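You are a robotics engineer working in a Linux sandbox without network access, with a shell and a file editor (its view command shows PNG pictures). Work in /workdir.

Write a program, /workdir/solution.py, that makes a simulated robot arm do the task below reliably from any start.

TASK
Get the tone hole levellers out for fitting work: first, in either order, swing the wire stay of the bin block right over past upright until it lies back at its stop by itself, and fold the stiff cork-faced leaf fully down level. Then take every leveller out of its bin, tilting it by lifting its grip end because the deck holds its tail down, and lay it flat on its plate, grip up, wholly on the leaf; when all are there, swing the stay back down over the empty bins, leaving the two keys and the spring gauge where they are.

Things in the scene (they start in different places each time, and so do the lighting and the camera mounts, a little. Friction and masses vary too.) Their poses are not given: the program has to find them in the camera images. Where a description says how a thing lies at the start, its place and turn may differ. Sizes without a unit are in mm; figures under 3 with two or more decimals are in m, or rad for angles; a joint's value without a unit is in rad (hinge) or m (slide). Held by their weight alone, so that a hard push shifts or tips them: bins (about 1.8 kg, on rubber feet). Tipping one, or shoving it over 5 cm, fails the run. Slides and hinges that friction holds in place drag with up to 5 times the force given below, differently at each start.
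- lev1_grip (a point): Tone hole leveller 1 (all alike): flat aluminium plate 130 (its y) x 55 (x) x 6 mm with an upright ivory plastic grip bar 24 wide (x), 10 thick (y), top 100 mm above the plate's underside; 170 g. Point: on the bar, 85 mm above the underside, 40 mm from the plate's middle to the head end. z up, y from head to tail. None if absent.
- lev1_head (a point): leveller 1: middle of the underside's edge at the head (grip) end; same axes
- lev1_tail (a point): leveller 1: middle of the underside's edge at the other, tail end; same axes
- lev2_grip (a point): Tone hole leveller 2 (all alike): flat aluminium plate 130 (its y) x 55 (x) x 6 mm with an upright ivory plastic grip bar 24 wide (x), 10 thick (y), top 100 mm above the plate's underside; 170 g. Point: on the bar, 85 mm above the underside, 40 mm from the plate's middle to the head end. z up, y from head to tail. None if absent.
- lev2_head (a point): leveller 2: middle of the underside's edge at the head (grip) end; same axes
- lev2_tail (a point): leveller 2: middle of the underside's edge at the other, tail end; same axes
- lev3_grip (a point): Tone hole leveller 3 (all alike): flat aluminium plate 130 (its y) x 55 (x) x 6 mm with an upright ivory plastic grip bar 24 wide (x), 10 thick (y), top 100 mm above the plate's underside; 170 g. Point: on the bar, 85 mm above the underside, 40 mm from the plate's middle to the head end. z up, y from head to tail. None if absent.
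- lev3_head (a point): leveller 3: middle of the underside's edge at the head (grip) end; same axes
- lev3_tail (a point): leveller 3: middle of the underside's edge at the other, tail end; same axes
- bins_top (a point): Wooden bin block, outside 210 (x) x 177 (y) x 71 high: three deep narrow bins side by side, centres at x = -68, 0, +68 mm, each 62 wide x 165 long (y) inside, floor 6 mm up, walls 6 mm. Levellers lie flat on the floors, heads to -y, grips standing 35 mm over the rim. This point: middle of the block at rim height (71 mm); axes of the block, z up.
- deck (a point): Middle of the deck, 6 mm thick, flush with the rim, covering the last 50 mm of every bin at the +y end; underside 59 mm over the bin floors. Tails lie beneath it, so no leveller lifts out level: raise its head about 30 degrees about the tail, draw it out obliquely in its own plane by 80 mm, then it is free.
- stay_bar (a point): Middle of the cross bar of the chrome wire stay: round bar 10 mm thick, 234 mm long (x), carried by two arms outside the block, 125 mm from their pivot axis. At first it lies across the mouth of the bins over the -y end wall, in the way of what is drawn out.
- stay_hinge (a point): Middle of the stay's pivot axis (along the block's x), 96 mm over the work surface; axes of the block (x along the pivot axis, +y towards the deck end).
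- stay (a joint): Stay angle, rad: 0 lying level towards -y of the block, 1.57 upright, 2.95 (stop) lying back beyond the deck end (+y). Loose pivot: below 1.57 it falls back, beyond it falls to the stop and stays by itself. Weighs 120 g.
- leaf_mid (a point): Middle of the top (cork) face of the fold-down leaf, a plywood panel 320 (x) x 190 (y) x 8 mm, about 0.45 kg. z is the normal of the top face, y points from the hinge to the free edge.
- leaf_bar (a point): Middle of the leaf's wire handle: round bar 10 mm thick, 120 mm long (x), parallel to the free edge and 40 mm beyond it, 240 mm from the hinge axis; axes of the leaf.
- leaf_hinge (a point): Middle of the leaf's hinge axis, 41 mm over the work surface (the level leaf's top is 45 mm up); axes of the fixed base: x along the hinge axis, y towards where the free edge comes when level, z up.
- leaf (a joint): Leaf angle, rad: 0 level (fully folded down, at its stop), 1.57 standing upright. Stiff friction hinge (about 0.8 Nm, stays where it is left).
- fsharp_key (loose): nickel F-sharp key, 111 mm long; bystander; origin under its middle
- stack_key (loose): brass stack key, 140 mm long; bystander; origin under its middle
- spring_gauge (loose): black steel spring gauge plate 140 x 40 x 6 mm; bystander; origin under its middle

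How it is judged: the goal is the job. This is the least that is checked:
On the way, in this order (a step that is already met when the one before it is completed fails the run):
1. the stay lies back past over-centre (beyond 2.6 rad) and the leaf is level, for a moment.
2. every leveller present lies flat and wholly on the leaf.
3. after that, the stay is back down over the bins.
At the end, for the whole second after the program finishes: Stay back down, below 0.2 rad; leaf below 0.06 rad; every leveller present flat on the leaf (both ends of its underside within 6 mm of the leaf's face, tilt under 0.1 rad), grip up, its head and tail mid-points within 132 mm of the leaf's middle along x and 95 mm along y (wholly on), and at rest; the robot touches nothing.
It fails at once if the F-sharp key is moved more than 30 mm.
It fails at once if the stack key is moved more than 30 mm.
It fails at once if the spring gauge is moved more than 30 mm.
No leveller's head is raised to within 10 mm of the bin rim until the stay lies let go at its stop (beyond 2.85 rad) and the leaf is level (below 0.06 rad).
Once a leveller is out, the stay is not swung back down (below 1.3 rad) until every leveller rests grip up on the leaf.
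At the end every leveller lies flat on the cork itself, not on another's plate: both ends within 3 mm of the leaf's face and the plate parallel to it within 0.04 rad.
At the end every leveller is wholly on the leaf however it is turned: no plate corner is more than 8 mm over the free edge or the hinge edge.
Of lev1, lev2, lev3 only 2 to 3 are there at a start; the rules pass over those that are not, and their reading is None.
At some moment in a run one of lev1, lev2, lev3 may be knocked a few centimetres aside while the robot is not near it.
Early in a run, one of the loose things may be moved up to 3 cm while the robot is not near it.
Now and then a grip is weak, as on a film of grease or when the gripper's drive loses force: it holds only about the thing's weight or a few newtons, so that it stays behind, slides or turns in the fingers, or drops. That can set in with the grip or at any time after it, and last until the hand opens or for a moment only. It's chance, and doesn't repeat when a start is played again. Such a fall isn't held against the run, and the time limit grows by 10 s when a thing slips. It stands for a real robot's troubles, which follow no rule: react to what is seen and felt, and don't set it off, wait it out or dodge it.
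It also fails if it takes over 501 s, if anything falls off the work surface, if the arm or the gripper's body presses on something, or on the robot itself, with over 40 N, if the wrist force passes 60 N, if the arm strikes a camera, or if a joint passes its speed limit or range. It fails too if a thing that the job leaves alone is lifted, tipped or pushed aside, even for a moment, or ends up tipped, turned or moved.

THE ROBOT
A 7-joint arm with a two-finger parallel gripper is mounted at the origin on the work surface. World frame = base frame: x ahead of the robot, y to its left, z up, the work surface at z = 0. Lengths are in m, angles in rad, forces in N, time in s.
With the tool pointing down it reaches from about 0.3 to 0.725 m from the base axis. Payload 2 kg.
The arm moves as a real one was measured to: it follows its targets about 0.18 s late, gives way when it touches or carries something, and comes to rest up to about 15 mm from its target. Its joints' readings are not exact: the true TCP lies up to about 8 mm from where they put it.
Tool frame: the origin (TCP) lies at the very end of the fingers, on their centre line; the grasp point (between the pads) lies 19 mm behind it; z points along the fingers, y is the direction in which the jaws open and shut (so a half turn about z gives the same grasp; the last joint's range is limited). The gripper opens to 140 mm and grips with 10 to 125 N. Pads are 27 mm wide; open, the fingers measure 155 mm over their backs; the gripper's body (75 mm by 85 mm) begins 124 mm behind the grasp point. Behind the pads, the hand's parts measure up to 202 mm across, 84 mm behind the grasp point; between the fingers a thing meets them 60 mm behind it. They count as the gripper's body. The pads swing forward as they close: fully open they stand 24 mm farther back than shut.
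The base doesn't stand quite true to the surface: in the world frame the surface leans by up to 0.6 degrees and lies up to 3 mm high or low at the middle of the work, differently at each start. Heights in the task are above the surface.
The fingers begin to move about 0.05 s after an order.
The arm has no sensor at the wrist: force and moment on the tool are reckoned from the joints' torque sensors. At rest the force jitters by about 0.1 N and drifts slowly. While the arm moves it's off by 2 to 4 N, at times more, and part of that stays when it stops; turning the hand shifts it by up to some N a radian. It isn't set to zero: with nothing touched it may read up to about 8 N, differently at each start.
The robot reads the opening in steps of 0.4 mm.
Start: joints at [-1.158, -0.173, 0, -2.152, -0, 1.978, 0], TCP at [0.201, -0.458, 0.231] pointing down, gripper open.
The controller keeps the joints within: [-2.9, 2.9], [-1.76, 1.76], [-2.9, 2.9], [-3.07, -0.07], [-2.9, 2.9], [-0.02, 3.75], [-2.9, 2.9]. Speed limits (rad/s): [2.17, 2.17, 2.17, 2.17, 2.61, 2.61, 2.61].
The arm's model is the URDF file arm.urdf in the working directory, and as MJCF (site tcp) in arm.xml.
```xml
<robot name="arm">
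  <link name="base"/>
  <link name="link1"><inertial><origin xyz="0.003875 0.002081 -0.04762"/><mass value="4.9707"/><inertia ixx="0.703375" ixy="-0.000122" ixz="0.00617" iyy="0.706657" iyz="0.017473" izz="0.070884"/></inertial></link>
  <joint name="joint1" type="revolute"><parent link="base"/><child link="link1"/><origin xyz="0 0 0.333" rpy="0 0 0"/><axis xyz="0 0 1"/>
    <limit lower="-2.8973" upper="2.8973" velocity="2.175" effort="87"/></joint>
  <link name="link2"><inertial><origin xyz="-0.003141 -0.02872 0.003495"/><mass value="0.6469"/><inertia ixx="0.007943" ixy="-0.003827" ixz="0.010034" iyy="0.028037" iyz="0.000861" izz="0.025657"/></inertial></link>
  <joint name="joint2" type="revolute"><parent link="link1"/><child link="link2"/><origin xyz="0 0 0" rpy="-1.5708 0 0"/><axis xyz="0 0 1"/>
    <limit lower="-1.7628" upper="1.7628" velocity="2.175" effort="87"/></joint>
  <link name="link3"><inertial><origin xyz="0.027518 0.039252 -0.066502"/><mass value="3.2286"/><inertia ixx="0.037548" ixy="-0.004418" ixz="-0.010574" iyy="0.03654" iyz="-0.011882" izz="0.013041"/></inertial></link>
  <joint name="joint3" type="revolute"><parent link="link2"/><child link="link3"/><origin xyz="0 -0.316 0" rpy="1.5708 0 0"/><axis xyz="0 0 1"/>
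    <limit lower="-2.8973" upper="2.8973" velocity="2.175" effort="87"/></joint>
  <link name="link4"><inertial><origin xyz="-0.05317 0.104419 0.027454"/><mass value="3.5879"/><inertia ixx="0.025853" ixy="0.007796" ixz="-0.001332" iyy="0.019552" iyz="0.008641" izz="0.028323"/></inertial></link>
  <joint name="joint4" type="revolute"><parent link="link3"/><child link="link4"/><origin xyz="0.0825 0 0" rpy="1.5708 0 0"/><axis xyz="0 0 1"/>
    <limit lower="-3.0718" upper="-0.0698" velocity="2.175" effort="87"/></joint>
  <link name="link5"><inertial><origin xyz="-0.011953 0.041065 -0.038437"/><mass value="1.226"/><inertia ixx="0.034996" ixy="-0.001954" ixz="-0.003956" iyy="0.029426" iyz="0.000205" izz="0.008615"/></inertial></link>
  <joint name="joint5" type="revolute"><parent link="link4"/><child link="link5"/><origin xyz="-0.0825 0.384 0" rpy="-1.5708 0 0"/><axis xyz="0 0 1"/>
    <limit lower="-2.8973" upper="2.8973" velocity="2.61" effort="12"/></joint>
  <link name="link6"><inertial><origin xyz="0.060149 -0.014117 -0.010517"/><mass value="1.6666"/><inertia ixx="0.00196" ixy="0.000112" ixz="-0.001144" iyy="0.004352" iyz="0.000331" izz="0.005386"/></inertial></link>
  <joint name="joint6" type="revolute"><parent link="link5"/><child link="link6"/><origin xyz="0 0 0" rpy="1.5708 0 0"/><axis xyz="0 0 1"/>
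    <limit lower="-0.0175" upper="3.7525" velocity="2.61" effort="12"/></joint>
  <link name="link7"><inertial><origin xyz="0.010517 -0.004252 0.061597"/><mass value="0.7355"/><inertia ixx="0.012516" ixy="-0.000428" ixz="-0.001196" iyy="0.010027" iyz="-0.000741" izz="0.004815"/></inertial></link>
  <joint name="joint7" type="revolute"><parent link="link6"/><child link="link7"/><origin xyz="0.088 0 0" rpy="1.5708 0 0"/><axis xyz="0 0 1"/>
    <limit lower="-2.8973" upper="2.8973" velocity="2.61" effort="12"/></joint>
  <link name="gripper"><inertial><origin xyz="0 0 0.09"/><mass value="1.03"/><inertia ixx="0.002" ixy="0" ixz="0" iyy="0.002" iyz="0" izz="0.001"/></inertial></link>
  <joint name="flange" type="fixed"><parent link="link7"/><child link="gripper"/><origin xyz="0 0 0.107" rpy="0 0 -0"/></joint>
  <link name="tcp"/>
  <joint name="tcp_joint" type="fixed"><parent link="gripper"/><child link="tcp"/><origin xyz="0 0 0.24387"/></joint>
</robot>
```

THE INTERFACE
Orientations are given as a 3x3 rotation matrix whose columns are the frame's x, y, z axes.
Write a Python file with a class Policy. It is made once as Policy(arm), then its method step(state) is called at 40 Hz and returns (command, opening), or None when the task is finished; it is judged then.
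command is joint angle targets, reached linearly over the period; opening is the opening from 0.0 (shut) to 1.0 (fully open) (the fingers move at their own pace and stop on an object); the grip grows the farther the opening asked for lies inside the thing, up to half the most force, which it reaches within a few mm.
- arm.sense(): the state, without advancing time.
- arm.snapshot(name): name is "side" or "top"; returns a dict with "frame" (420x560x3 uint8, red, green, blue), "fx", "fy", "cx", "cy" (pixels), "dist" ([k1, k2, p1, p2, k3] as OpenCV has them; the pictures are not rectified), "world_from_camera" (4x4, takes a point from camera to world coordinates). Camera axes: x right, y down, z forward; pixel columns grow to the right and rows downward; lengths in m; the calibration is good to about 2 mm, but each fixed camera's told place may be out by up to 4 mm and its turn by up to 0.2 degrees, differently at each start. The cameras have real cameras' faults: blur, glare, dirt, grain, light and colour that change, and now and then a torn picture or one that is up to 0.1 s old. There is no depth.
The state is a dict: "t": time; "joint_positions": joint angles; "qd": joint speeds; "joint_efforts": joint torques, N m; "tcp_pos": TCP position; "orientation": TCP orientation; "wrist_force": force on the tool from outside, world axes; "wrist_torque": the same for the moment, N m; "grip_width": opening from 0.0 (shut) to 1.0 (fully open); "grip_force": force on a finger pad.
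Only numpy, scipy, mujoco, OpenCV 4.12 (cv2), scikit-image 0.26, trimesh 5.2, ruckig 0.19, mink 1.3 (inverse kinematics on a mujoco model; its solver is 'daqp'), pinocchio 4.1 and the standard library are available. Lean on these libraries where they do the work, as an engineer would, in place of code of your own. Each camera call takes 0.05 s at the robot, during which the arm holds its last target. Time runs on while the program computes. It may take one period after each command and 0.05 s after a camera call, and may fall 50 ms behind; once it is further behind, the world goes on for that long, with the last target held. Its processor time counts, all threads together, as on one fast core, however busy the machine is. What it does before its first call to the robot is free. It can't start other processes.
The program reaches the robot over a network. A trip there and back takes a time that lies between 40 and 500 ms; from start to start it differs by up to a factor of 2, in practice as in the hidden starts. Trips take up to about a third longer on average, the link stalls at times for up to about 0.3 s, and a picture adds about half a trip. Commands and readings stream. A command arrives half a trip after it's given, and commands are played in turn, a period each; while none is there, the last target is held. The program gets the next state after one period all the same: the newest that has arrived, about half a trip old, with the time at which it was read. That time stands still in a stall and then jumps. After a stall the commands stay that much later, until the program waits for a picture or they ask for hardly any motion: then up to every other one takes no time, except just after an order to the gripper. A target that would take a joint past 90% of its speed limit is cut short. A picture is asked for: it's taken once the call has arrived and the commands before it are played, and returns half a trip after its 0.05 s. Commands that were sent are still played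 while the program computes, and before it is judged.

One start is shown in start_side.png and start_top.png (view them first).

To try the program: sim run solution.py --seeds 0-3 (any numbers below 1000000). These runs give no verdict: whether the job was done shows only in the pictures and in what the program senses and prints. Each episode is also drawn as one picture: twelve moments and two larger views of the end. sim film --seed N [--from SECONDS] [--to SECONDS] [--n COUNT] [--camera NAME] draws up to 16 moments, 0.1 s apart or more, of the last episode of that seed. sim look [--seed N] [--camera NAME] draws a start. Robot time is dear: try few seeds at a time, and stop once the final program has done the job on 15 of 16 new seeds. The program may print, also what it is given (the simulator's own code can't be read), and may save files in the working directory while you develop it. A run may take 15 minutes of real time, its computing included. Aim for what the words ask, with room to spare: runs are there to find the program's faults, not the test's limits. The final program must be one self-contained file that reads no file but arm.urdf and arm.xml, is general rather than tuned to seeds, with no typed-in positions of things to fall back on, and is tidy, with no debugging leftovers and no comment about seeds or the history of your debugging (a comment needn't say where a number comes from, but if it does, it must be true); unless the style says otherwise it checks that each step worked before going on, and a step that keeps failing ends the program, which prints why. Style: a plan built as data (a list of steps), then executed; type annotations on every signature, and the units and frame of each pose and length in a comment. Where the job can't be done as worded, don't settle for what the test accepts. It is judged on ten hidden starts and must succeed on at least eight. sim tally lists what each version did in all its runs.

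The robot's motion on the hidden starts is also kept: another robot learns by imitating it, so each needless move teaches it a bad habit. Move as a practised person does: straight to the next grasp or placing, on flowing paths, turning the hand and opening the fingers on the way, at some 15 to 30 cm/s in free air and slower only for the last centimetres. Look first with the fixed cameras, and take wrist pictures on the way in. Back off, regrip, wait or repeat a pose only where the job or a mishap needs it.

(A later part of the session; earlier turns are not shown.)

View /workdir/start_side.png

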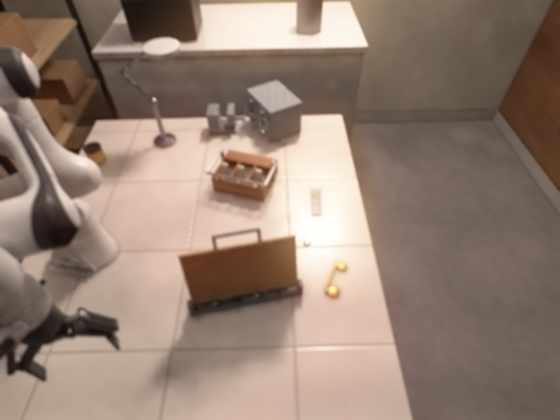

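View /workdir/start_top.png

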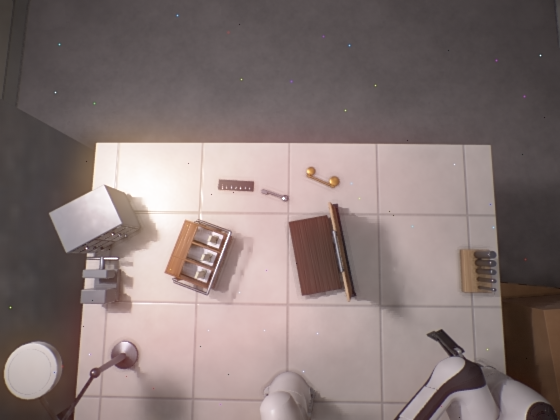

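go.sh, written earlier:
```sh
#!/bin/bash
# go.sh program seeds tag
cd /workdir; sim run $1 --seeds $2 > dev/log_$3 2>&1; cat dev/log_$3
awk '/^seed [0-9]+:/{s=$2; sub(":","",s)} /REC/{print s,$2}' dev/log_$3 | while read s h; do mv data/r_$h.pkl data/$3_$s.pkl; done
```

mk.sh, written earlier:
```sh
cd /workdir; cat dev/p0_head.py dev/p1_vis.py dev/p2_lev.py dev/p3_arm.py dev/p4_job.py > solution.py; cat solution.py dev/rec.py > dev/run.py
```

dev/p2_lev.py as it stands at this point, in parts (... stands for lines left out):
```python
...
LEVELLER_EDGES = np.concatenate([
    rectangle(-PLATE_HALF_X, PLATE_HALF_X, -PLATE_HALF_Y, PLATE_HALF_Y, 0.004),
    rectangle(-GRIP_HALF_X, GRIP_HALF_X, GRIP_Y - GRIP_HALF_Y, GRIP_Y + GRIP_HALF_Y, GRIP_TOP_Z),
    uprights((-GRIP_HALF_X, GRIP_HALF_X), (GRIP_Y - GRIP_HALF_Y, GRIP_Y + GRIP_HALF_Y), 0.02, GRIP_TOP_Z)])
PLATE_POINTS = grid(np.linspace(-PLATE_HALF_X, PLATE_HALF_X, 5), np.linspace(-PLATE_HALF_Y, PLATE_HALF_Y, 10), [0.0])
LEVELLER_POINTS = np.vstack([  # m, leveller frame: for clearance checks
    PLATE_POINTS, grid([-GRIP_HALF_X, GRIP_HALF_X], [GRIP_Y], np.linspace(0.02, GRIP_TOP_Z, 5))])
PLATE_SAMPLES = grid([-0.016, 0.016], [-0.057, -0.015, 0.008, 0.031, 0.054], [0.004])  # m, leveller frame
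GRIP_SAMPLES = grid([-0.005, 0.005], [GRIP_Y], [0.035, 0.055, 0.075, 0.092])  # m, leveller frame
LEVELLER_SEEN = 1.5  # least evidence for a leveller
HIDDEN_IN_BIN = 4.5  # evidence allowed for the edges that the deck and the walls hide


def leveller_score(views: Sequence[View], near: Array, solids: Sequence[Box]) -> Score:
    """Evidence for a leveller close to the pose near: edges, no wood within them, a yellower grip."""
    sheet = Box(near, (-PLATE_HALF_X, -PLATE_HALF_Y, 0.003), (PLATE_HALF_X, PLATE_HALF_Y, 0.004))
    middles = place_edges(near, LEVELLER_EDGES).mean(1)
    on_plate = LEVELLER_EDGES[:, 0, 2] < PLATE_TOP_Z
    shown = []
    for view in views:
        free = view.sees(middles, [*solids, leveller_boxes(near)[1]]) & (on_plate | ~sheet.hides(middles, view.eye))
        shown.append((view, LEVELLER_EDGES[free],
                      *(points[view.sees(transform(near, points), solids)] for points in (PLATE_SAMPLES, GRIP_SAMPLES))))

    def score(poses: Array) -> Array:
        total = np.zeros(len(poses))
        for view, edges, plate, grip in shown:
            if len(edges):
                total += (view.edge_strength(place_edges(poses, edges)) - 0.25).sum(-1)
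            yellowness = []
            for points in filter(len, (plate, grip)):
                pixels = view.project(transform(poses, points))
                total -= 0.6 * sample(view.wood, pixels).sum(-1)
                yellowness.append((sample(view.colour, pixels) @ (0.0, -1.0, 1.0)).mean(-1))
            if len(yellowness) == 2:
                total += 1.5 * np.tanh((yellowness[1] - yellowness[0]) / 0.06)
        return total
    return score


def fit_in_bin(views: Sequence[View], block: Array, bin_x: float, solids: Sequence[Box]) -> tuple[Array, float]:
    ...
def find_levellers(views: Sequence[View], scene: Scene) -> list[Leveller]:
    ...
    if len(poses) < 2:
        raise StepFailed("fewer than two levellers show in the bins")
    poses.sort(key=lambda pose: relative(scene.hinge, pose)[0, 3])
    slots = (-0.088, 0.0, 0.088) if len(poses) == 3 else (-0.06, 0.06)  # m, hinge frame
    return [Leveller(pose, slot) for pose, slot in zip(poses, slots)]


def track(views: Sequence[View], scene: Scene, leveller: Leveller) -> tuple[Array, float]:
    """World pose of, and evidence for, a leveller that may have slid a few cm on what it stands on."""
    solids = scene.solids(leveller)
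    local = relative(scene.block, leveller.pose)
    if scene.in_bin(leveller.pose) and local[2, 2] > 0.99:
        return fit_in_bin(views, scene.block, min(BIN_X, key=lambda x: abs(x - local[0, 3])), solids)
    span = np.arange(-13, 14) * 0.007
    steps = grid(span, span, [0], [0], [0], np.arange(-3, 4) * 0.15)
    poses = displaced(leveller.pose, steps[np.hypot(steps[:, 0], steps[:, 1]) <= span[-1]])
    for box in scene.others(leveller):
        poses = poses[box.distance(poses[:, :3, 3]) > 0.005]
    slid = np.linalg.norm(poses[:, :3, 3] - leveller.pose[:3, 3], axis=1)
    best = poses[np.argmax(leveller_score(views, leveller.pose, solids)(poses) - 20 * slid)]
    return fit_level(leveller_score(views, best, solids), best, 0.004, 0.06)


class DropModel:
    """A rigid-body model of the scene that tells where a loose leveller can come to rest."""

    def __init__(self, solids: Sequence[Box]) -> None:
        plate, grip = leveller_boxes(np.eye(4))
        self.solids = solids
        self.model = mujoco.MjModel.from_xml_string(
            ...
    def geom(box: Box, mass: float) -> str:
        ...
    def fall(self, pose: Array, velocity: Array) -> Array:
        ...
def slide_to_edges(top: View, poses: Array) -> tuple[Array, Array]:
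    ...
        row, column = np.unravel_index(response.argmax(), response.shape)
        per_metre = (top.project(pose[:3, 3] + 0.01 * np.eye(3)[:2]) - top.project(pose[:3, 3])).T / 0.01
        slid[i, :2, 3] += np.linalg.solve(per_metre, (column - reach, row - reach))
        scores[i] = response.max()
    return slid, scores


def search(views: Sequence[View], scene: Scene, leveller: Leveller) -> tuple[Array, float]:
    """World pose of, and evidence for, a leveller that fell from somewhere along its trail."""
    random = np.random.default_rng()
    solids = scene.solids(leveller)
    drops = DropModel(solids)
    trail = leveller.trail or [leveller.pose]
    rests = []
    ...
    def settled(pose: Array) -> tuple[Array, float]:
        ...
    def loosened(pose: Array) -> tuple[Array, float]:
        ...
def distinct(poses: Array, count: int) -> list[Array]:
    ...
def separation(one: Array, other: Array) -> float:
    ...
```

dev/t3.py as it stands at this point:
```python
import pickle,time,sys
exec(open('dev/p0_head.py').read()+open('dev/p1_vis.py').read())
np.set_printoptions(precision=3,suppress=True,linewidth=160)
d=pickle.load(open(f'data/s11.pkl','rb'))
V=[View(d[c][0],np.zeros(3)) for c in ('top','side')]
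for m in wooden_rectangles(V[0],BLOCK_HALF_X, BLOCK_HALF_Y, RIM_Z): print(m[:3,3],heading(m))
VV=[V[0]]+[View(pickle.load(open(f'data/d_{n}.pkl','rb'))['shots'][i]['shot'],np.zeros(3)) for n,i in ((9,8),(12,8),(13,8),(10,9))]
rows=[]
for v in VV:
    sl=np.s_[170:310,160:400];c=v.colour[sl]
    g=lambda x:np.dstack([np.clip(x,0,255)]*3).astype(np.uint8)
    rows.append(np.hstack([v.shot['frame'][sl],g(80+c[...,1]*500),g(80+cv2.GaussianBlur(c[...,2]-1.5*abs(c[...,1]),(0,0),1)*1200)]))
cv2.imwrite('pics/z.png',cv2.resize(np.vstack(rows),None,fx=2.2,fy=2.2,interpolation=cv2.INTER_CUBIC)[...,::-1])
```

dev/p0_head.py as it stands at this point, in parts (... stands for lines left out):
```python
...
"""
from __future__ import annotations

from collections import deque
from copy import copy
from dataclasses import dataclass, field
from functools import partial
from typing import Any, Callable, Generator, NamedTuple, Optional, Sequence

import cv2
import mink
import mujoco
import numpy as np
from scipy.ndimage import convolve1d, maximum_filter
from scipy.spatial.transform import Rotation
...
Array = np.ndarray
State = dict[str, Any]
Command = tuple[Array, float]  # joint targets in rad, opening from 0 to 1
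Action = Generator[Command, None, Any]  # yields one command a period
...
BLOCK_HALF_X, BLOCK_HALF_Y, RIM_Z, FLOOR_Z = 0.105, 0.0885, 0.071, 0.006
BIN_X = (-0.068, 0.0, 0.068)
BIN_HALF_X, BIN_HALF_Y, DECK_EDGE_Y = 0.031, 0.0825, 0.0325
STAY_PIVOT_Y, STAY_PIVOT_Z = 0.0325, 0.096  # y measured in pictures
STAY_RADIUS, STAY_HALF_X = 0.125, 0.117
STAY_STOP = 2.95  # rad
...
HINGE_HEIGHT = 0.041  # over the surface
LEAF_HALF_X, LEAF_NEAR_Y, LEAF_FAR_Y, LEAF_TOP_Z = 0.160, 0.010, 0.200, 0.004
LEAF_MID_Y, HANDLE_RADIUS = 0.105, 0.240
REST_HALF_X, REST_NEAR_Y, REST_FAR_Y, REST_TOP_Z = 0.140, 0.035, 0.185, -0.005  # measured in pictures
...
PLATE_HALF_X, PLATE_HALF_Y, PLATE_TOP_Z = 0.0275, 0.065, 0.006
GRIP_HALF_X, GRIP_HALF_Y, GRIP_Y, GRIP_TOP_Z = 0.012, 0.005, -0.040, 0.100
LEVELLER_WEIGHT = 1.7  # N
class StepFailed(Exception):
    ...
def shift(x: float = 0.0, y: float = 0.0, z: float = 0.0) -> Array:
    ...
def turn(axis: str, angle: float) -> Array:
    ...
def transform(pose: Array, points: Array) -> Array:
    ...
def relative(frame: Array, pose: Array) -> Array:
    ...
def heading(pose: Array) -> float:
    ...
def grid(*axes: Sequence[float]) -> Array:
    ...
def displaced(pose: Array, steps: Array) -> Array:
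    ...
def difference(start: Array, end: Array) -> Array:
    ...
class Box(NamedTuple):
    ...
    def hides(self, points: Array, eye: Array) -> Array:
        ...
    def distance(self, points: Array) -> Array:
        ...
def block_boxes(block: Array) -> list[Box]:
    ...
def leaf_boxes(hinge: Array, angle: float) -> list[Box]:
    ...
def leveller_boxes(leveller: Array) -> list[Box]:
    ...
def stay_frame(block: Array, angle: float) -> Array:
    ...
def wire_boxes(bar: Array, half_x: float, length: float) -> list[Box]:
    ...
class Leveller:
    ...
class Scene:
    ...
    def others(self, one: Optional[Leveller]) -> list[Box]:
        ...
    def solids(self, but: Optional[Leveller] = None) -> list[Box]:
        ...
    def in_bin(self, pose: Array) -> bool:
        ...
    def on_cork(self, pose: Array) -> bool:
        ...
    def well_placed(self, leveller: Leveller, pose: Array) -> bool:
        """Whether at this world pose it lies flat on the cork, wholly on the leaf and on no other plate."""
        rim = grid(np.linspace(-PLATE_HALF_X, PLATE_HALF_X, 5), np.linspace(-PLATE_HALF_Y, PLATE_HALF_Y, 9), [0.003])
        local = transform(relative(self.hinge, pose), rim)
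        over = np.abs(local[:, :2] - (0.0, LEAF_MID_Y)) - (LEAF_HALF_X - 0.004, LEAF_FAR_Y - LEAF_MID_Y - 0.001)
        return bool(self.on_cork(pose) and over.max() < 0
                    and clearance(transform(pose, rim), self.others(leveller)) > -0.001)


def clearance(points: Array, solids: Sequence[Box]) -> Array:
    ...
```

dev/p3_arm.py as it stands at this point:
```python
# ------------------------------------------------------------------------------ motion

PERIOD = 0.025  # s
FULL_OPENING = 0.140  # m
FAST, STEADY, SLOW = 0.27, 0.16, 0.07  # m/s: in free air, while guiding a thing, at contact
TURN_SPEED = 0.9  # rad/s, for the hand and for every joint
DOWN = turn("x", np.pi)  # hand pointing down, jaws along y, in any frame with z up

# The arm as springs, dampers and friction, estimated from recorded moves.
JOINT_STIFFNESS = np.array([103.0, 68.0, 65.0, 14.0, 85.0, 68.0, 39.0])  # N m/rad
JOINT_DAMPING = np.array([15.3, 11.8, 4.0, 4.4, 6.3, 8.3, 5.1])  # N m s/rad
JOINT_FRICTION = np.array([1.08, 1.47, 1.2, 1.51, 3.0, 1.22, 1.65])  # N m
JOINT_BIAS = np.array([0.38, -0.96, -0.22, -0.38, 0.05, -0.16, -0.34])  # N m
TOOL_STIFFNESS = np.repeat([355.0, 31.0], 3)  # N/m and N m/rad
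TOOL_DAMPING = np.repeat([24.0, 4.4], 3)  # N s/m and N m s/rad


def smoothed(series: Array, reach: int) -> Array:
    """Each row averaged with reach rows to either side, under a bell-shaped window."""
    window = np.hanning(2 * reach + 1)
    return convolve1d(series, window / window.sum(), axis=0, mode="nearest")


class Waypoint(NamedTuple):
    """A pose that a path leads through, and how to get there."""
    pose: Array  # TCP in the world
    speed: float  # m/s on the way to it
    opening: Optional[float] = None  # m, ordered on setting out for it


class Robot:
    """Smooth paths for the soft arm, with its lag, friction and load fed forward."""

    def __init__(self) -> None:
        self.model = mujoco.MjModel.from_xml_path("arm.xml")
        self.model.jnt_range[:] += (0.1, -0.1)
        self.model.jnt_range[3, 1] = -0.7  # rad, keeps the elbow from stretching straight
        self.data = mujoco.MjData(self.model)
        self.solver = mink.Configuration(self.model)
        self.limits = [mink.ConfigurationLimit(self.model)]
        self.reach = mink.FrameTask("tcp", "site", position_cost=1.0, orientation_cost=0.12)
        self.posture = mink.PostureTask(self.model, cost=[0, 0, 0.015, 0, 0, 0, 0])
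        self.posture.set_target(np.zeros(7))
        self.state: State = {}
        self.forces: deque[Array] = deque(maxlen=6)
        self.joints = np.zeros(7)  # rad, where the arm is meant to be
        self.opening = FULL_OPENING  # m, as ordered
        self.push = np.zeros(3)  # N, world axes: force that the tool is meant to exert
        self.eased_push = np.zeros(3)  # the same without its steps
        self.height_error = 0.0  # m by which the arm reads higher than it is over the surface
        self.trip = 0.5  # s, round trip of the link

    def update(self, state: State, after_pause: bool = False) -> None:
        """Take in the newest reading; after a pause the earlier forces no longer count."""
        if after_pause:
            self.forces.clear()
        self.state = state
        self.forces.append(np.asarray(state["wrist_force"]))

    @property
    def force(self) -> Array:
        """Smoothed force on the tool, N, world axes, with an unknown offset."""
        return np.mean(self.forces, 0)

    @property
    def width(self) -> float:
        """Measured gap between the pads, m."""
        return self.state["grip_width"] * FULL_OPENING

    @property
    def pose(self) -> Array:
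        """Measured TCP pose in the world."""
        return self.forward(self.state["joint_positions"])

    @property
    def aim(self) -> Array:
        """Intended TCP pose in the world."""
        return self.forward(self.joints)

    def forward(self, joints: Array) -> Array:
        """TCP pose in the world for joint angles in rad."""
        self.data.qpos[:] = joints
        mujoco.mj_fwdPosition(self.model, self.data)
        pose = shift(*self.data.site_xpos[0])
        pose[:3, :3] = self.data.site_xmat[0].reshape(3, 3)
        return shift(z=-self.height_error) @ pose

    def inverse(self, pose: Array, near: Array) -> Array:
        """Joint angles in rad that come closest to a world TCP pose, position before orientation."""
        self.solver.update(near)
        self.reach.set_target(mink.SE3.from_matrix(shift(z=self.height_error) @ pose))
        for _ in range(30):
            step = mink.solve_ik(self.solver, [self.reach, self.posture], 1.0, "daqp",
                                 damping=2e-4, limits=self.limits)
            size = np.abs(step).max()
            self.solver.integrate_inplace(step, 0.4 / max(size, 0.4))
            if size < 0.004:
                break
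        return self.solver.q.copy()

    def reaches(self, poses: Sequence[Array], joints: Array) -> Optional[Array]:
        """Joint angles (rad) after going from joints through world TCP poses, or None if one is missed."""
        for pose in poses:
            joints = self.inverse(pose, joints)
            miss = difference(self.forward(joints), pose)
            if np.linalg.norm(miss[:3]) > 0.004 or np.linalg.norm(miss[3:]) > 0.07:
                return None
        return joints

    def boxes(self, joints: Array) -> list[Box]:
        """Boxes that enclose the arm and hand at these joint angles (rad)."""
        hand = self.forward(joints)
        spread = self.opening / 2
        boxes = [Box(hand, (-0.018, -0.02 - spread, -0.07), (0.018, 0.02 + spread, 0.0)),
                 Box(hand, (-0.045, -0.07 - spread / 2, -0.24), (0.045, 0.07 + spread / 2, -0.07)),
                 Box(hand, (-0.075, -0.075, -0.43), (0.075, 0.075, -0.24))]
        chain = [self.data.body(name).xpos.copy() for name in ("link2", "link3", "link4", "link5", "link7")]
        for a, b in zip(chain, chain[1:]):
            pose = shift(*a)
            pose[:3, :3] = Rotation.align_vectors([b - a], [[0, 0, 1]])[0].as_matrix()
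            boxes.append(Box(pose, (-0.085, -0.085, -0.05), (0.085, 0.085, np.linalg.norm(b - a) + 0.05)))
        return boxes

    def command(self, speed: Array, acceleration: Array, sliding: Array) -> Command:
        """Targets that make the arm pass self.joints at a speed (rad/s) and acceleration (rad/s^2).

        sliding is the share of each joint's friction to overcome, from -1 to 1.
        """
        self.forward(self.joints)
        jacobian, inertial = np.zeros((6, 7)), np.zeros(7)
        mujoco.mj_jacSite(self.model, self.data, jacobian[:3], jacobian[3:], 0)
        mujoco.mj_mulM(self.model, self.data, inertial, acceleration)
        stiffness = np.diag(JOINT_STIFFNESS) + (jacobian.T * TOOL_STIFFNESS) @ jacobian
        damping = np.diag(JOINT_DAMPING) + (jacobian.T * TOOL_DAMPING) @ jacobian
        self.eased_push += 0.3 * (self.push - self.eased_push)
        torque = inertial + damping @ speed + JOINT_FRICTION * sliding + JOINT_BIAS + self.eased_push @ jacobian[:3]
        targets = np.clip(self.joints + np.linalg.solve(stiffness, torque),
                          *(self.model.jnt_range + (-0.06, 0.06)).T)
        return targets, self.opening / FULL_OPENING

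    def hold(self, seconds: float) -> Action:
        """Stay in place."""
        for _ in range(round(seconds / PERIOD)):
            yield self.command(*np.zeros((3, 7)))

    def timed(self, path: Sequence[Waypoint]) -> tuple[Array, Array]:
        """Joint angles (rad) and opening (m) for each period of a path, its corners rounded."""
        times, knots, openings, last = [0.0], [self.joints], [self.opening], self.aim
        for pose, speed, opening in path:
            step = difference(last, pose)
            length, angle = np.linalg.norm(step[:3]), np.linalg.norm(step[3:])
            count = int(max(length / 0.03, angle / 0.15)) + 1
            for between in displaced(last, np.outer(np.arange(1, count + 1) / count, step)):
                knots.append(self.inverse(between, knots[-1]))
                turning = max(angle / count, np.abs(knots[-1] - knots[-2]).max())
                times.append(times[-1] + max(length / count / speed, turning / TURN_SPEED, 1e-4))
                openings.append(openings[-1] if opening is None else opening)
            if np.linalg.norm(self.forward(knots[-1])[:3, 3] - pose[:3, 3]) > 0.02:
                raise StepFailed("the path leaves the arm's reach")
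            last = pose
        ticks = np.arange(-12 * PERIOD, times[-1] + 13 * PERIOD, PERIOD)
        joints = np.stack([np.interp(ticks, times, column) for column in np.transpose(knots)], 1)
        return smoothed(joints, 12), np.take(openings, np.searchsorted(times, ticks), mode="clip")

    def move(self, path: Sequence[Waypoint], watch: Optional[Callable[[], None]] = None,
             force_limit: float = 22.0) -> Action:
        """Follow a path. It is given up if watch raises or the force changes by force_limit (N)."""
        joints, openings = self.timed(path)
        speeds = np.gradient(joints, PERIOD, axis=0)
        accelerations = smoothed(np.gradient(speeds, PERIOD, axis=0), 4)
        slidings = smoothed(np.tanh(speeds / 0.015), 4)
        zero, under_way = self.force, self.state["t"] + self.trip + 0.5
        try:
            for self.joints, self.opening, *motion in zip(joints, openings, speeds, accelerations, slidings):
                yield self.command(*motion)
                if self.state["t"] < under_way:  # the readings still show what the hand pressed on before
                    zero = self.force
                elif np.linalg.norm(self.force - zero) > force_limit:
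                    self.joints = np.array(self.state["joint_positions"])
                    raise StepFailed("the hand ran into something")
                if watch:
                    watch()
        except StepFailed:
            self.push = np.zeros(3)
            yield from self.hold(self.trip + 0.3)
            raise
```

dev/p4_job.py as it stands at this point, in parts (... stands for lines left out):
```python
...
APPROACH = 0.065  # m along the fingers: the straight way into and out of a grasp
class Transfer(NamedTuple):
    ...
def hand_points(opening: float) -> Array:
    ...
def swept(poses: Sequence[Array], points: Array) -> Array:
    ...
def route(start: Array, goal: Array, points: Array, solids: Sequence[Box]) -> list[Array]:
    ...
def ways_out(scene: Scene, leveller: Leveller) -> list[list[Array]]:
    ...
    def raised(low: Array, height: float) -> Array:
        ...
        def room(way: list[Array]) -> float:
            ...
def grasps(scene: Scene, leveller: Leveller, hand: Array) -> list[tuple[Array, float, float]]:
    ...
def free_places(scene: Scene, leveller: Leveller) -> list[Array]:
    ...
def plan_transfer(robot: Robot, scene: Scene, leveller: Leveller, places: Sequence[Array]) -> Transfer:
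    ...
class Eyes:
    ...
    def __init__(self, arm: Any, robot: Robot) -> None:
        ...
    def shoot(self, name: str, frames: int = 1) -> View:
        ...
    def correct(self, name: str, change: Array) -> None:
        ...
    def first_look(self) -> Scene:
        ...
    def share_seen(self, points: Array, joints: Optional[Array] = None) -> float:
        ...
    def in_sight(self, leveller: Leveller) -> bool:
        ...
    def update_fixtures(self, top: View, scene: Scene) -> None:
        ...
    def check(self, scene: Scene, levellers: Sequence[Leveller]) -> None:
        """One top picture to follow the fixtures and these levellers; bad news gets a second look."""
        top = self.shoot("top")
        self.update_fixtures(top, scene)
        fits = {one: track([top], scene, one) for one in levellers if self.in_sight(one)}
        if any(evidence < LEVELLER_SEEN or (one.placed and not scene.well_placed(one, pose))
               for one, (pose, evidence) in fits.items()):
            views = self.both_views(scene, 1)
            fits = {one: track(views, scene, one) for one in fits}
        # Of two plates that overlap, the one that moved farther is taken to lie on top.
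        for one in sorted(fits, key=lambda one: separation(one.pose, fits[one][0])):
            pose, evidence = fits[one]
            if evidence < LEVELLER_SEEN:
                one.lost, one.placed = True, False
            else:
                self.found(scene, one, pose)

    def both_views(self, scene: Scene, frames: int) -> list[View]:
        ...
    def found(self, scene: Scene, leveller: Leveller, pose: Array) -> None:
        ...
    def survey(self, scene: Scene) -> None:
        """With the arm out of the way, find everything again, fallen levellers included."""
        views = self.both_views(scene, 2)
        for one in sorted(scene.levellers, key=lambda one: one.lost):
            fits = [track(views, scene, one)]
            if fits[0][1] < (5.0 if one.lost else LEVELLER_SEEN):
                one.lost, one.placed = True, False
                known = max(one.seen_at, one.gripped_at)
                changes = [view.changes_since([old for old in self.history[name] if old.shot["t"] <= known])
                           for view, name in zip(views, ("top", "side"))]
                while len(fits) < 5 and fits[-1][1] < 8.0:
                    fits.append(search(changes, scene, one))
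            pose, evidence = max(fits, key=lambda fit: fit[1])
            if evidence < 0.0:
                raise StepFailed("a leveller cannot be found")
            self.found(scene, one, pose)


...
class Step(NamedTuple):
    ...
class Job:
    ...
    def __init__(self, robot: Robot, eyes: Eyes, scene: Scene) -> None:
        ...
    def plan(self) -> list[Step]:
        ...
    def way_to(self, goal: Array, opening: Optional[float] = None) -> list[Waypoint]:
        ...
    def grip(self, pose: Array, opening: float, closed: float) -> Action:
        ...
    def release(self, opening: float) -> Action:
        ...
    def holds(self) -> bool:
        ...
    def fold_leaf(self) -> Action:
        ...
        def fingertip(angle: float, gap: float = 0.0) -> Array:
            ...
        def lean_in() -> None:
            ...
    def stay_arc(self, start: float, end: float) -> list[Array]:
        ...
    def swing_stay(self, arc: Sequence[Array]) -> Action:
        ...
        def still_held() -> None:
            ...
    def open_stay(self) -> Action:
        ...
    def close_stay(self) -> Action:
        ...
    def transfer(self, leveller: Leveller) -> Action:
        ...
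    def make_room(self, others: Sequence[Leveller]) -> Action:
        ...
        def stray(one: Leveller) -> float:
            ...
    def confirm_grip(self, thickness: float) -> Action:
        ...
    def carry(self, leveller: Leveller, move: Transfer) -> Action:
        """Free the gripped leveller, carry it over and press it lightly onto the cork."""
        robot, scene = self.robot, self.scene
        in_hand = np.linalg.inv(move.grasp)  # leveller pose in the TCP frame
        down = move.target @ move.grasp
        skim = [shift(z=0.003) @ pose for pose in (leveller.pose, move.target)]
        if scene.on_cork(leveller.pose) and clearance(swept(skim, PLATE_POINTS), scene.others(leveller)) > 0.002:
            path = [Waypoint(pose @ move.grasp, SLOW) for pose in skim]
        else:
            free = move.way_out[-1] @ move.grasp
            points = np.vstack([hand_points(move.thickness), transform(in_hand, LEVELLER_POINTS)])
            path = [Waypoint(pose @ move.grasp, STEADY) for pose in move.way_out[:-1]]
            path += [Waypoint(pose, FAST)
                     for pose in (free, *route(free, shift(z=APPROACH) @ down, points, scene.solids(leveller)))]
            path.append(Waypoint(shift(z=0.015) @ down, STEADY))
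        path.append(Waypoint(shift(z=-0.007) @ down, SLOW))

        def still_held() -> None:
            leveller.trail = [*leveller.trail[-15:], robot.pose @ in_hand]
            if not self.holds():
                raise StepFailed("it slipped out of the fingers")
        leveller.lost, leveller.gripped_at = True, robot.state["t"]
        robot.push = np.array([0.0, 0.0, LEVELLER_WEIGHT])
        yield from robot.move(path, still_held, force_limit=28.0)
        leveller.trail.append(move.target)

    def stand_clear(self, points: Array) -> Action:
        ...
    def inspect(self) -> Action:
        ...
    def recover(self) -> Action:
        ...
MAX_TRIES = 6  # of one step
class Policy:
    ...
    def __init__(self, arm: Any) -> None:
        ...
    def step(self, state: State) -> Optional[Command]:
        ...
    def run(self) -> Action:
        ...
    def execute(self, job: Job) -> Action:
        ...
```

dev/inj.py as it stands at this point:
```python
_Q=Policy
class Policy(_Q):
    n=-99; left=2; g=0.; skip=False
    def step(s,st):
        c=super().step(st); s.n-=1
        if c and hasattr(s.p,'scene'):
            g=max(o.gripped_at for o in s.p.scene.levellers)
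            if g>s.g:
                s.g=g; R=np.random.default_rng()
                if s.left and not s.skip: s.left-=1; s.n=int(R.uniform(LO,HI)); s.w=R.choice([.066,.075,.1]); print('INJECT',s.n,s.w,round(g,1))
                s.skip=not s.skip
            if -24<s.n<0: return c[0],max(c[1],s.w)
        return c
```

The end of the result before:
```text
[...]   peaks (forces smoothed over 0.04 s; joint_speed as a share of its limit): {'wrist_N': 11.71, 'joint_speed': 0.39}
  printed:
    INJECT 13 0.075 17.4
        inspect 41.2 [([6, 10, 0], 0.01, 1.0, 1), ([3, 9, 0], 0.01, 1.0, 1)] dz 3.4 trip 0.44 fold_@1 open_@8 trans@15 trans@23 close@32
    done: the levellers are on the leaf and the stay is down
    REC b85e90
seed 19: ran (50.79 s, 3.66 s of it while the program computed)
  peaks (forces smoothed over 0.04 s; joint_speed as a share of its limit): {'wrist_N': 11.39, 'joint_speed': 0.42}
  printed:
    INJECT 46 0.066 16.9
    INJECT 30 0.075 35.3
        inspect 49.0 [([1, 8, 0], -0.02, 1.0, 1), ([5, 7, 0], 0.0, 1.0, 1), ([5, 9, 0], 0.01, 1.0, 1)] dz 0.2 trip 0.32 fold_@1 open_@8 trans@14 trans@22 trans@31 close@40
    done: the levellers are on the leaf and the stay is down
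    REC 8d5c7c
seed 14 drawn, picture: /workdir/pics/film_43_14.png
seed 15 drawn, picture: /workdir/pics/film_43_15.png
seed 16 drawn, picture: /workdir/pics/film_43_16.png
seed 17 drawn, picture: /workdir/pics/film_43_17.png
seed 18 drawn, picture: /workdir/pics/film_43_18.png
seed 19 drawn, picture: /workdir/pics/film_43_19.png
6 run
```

```bash
cd /workdir; sim film --seed 17 --from 57 --to 64.7 --n 12 --camera side
```

View /workdir/pics/film_43_17.png

View /workdir/pics/part_2_17.png

```text
picture: /workdir/pics/part_2_17.png
```

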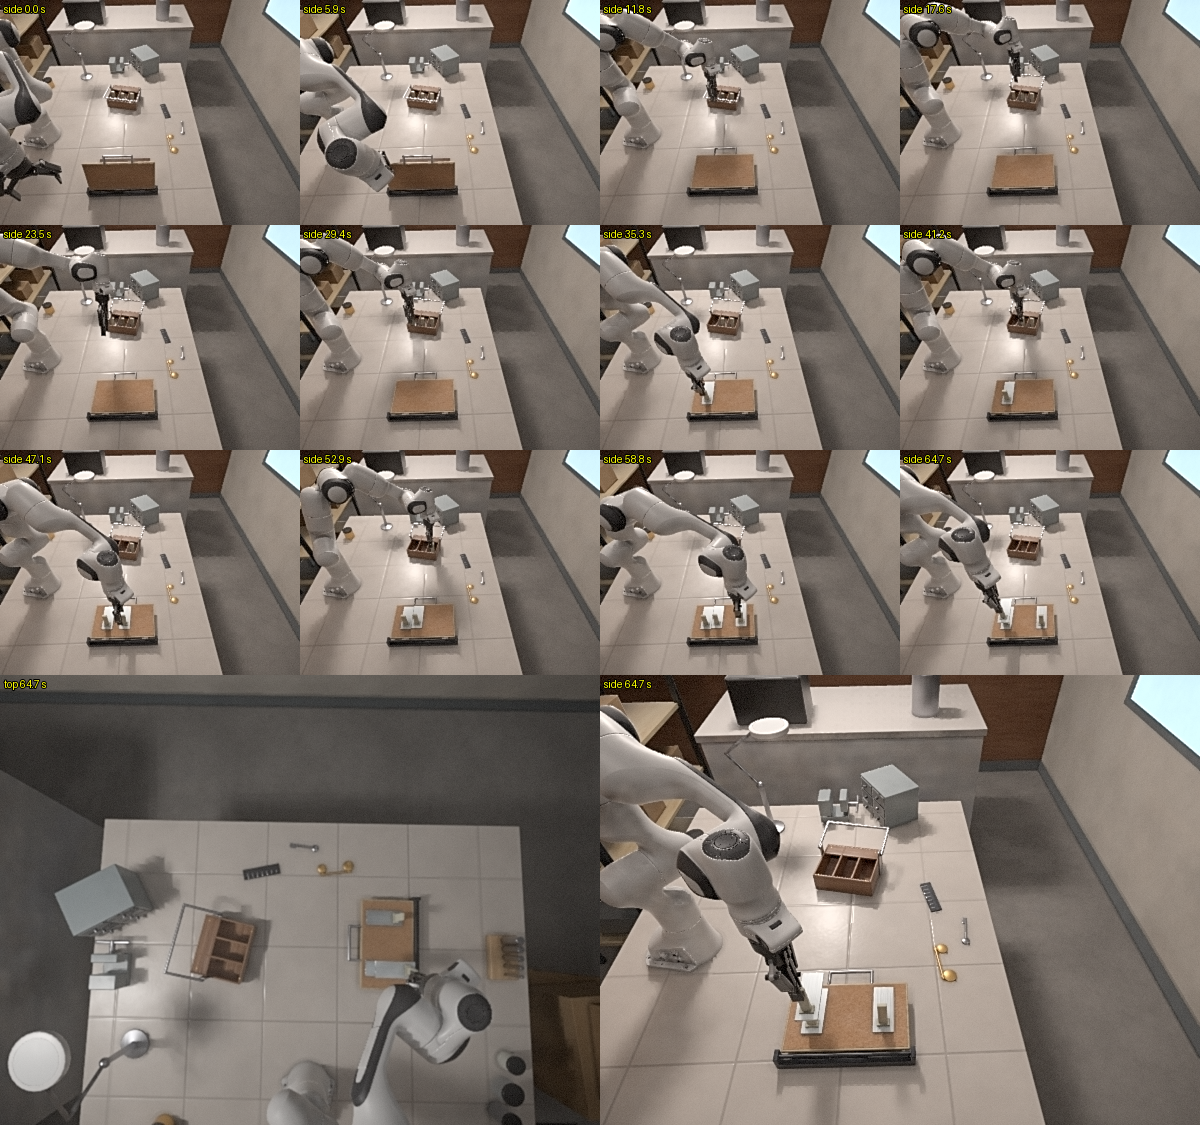

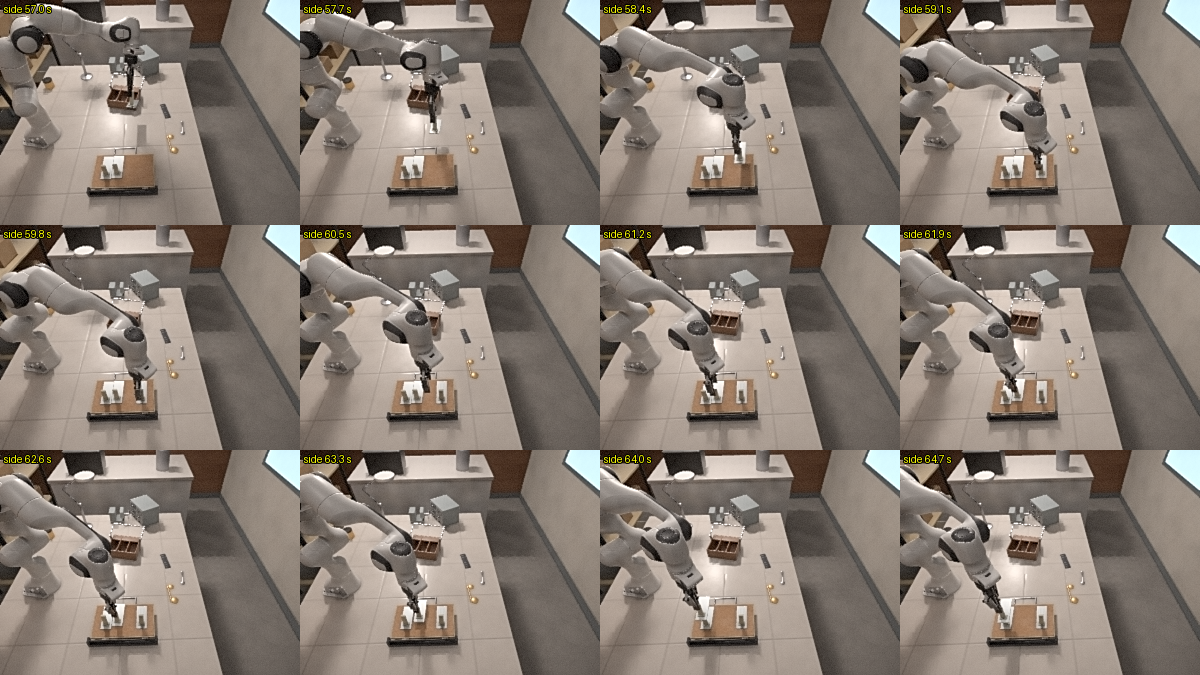

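```bash
cd /workdir; python3 - <<'E'
p='dev/p2_lev.py';s=open(p).read()
s=s.replace('''leveller: Leveller) -> tuple[Array, float]:
    """World pose of, and evidence for, a leveller that may have slid a few cm on what it stands on."""''','''leveller: Leveller, taken: Sequence[Array]) -> tuple[Array, float]:
    """World pose of, and evidence for, a leveller that may have slid some cm, but not to a taken pose."""''')
s=s.replace('''    for box in scene.others(leveller):
        poses = poses[box.distance(poses[:, :3, 3]) > 0.005]''','''    for pose in taken:
        poses = poses[leveller_boxes(pose)[0].distance(poses[:, :3, 3]) > 0.012]''').replace("- 20 * slid","- SLIDE_COST * slid").replace("HIDDEN_IN_BIN = ","SLIDE_COST = 20.0  # evidence that it takes to believe in a slide, per m\nHIDDEN_IN_BIN = ")
s=s.replace('''class DropModel''','''def track_all(views: Sequence[View], scene: Scene, levellers: Sequence[Leveller]) -> Fits:
    """Track several levellers so that no two of them claim the same plate."""
    fixed = [one.pose for one in scene.levellers if one not in levellers and not one.lost]
    fits = {one: track(views, scene, one, fixed) for one in levellers}

    def giving_way(one: Leveller) -> Fits:
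        return {**fits, one: track(views, scene, one, fixed + [fits[other][0] for other in fits if other is not one])}

    def merit(option: Fits) -> float:
        return sum(evidence - SLIDE_COST * separation(one.pose, pose) for one, (pose, evidence) in option.items())
    for a, b in combinations(levellers, 2):
        if leveller_boxes(fits[a][0])[0].distance(fits[b][0][:3, 3]) < 0.012:
            fits = max(giving_way(a), giving_way(b), key=merit)
    return fits


class DropModel''').replace('''

def leveller_score''','''
Fits = dict[Leveller, tuple[Array, float]]  # world pose and evidence of each


def leveller_score''',1)
open(p,'w').write(s)
p='dev/p0_head.py';s=open(p).read()
s=s.replace("from typing","from itertools import combinations\nfrom typing").replace("self.others(leveller)) > -0.001","self.others(leveller)) > 0.002").replace("and on no other plate","and clear of the other plates")
open(p,'w').write(s)
p='dev/p3_arm.py';s=open(p).read()
s=s.replace("return shift(z=-self.height_error) @ pose","return shift(z=-self.height_error) @ turn(\"z\", BASE_TURN_ERROR) @ pose").replace("shift(z=self.height_error) @ pose))",'turn("z", -BASE_TURN_ERROR) @ shift(z=self.height_error) @ pose))')
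s=s.replace("and N m s/rad\n\n","and N m s/rad\nBASE_TURN_ERROR = 0.011  # rad that the arm stands farther left than it reads, measured from placings\n\n")
open(p,'w').write(s)
p='dev/p4_job.py';s=open(p).read()
s=s.replace("{one: track([top], scene, one) for one in levellers if self.in_sight(one)}","track_all([top], scene, [one for one in levellers if self.in_sight(one)])")
s=s.replace('''            views = self.both_views(scene, 1)
            fits = {one: track(views, scene, one) for one in fits}
        # Of two plates that overlap, the one that moved farther is taken to lie on top.
''','''            fits = track_all(self.both_views(scene, 1), scene, list(fits))
        self.accept(scene, fits)

    def accept(self, scene: Scene, fits: Fits) -> None:
        """Enter tracked poses. Of two plates that touch, the one that moved farther counts as misplaced."""
''')
a=s.index("        for one in sorted(scene.levellers, key=lambda one: one.lost)");b=s.index("            pose, evidence = max(fits")
s=s[:a]+'''        self.accept(scene, track_all(views, scene, [one for one in scene.levellers if self.in_sight(one)]))
        for one in [one for one in scene.levellers if one.lost]:
            known = max(one.seen_at, one.gripped_at)
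            changes = [view.changes_since([old for old in self.history[name] if old.shot["t"] <= known])
                       for view, name in zip(views, ("top", "side"))]
            fits = [track_all(views, scene, [one])[one]]
            if scene.in_bin(one.pose) and fits[0][1] > LEVELLER_SEEN - HIDDEN_IN_BIN:
                # Something shows in its bin, but it may be propped on the rim instead of lying flat.
                propped = search(views, scene, one)
                fits = [propped] if scene.in_bin(propped[0]) and propped[1] > fits[0][1] - 2.0 else fits
            while len(fits) < 5 and fits[-1][1] < (5.0 if len(fits) == 1 else 8.0):
                fits.append(search(changes, scene, one))
'''+s[b:]
s=s.replace('''        if scene.on_cork(leveller.pose) and clearance(swept(skim, PLATE_POINTS), scene.others(leveller)) > 0.002:''','''        at_start, on_the_way = (clearance(points, scene.others(leveller))
                                for points in (transform(skim[0], PLATE_POINTS), swept(skim, PLATE_POINTS)))
        if scene.on_cork(leveller.pose) and on_the_way >= np.clip(at_start - 0.0005, -0.0025, 0.002):''')
open(p,'w').write(s)
E
sed -i 's/R.choice(\[.066,.075,.1\])/R.choice([.1,.13])/' dev/inj.py
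sh dev/mk.sh; (cat dev/run.py dev/inj.py; echo "LO,HI=62,115") > dev/runi.py; dev/go.sh dev/run.py 17 b;  dev/go.sh dev/runi.py 20-23 i
```

```text
seed 17: ran (77.51 s, 4.9 s of it while the program computed)
  peaks (forces smoothed over 0.04 s; joint_speed as a share of its limit): {'wrist_N': 11.4, 'joint_speed': 0.41}
  printed:
        inspect 75.6 [([80, 5, 0], -0.01, 1.0, 1), ([-84, 8, 0], 0.02, 1.0, 1), ([-3, 5, 0], -0.02, 1.0, 1)] dz 1.2 trip 0.51 fold_@1 open_@9 trans@16 trans@25 trans@36 close@46 trans@54 trans@61 close@66
    done: the levellers are on the leaf and the stay is down
    REC e4ef50
seed 17 drawn, picture: /workdir/pics/film_44_17.png
1 run
seed 20: ran (27.67 s, 2.47 s of it while the program computed)
  peaks (forces smoothed over 0.04 s; joint_speed as a share of its limit): {'wrist_N': 11.43, 'joint_speed': 0.39}
  printed:
    INJECT 103 0.13 17.1
    lay leveller 1 on the leaf: it slipped out of the fingers
        recover 26.0 [([68, 311, -39], -0.29, 1.0, 0), ([42, 293, -39], -0.28, 1.0, 0), ([19, 273, -39], -0.28, 1.0, 0)] dz 3.4 trip 0.47 fold_@1 open_@8 trans@14
    Traceback (most recent call last):
      File "/workdir/dev/runi.py", line 1423, in step
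        try: c=s.p.step(st)
               ~~~~~~~~^^^^
      File "/workdir/dev/runi.py", line 1376, in step
        return next(self.commands, None)
      File "/workdir/dev/runi.py", line 1389, in run
        yield from self.execute(Job(self.robot, self.eyes, self.scene))
      File "/workdir/dev/runi.py", line 1404, in execute
        yield from job.recover() if recovering else step.run()
      File "/workdir/dev/runi.py", line 1436, in g
        try: yield from f(s,*a)
             ^^^^^^^^^^^^^^^^^^
      File "/workdir/dev/runi.py", line 1359, in recover
        self.eyes.survey(scene)
        ~~~~~~~~~~~~~~~~^^^^^^^
      File "/workdir/dev/runi.py", line 1098, in survey
        changes = [view.changes_since([old for old in self.history[name] if old.shot["t"] <= known])
                   ~~~~~~~~~~~~~~~~~~^^^^^^^^^^^^^^^^^^^^^^^^^^^^^^^^^^^^^^^^^^^^^^^^^^^^^^^^^^^^^^^
      File "/workdir/dev/runi.py", line 273, in changes_since
        faded = copy(self)
    TypeError: 'module' object is not callable. Did you mean: 'copy.copy(...)'?
    
    REC f61b8a
seed 21: ran (26.71 s, 2.52 s of it while the program computed)
  peaks (forces smoothed over 0.04 s; joint_speed as a share of its limit): {'wrist_N': 15.04, 'joint_speed': 0.42}
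  printed:
    INJECT 74 0.1 17.6
    lay leveller 1 on the leaf: it slipped out of the fingers
        recover 25.0 [([46, 558, -39], -0.3, 1.0, 0), ([-12, 534, -39], -0.3, 1.0, 0)] dz 6.8 trip 0.43 fold_@1 open_@8 trans@15
    Traceback (most recent call last):
      File "/workdir/dev/runi.py", line 1423, in step
        try: c=s.p.step(st)
               ~~~~~~~~^^^^
      File "/workdir/dev/runi.py", line 1376, in step
        return next(self.commands, None)
      File "/workdir/dev/runi.py", line 1389, in run
        yield from self.execute(Job(self.robot, self.eyes, self.scene))
      File "/workdir/dev/runi.py", line 1404, in execute
        yield from job.recover() if recovering else step.run()
      File "/workdir/dev/runi.py", line 1436, in g
        try: yield from f(s,*a)
             ^^^^^^^^^^^^^^^^^^
      File "/workdir/dev/runi.py", line 1359, in recover
        self.eyes.survey(scene)
        ~~~~~~~~~~~~~~~~^^^^^^^
      File "/workdir/dev/runi.py", line 1098, in survey
        changes = [view.changes_since([old for old in self.history[name] if old.shot["t"] <= known])
                   ~~~~~~~~~~~~~~~~~~^^^^^^^^^^^^^^^^^^^^^^^^^^^^^^^^^^^^^^^^^^^^^^^^^^^^^^^^^^^^^^^
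      File "/workdir/dev/runi.py", line 273, in changes_since
        faded = copy(self)
    TypeError: 'module' object is not callable. Did you mean: 'copy.copy(...)'?
    
    REC 413e40
seed 22: ran (26.37 s, 2.53 s of it while the program computed)
  peaks (forces smoothed over 0.04 s; joint_speed as a share of its limit): {'wrist_N': 10.67, 'joint_speed': 0.36}
  printed:
    INJECT 70 0.13 17.3
    lay leveller 1 on the leaf: it slipped out of the fingers
        recover 24.7 [([-56, 390, -39], 0.64, 1.0, 0), ([-120, 428, -39], 0.64, 1.0, 0)] dz 2.5 trip 0.43 fold_@1 open_@8 trans@15
    Traceback (most recent call last):
      File "/workdir/dev/runi.py", line 1423, in step
        try: c=s.p.step(st)
               ~~~~~~~~^^^^
      File "/workdir/dev/runi.py", line 1376, in step
        return next(self.commands, None)
      File "/workdir/dev/runi.py", line 1389, in run
        yield from self.execute(Job(self.robot, self.eyes, self.scene))
      File "/workdir/dev/runi.py", line 1404, in execute
        yield from job.recover() if recovering else step.run()
      File "/workdir/dev/runi.py", line 1436, in g
        try: yield from f(s,*a)
             ^^^^^^^^^^^^^^^^^^
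      File "/workdir/dev/runi.py", line 1359, in recover
        self.eyes.survey(scene)
        ~~~~~~~~~~~~~~~~^^^^^^^
      File "/workdir/dev/runi.py", line 1098, in survey
        changes = [view.changes_since([old for old in self.history[name] if old.shot["t"] <= known])
                   ~~~~~~~~~~~~~~~~~~^^^^^^^^^^^^^^^^^^^^^^^^^^^^^^^^^^^^^^^^^^^^^^^^^^^^^^^^^^^^^^^
      File "/workdir/dev/runi.py", line 273, in changes_since
        faded = copy(self)
    TypeError: 'module' object is not callable. Did you mean: 'copy.copy(...)'?
    
    REC 203862
seed 23: ran (28.97 s, 2.62 s of it while the program computed)
  peaks (forces smoothed over 0.04 s; joint_speed as a share of its limit): {'wrist_N': 16.7, 'joint_speed': 0.41}
  printed:
    INJECT 93 0.13 18.4
    lay leveller 1 on the leaf: it slipped out of the fingers
        recover 27.2 [([-60, 314, -39], -0.31, 1.0, 0), ([-54, 266, -39], -0.29, 1.0, 0)] dz 4.7 trip 0.54 fold_@1 open_@9 trans@15
    Traceback (most recent call last):
      File "/workdir/dev/runi.py", line 1423, in step
        try: c=s.p.step(st)
               ~~~~~~~~^^^^
      File "/workdir/dev/runi.py", line 1376, in step
        return next(self.commands, None)
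      File "/workdir/dev/runi.py", line 1389, in run
        yield from self.execute(Job(self.robot, self.eyes, self.scene))
      File "/workdir/dev/runi.py", line 1404, in execute
        yield from job.recover() if recovering else step.run()
      File "/workdir/dev/runi.py", line 1436, in g
        try: yield from f(s,*a)
             ^^^^^^^^^^^^^^^^^^
      File "/workdir/dev/runi.py", line 1359, in recover
        self.eyes.survey(scene)
        ~~~~~~~~~~~~~~~~^^^^^^^
      File "/workdir/dev/runi.py", line 1098, in survey
        changes = [view.changes_since([old for old in self.history[name] if old.shot["t"] <= known])
                   ~~~~~~~~~~~~~~~~~~^^^^^^^^^^^^^^^^^^^^^^^^^^^^^^^^^^^^^^^^^^^^^^^^^^^^^^^^^^^^^^^
      File "/workdir/dev/runi.py", line 273, in changes_since
        faded = copy(self)
    TypeError: 'module' object is not callable. Did you mean: 'copy.copy(...)'?
    
    REC c405ed
seed 20 drawn, picture: /workdir/pics/film_48_20.png
seed 21 drawn, picture: /workdir/pics/film_48_21.png
seed 22 drawn, picture: /workdir/pics/film_48_22.png
seed 23 drawn, picture: /workdir/pics/film_48_23.png
4 run
```

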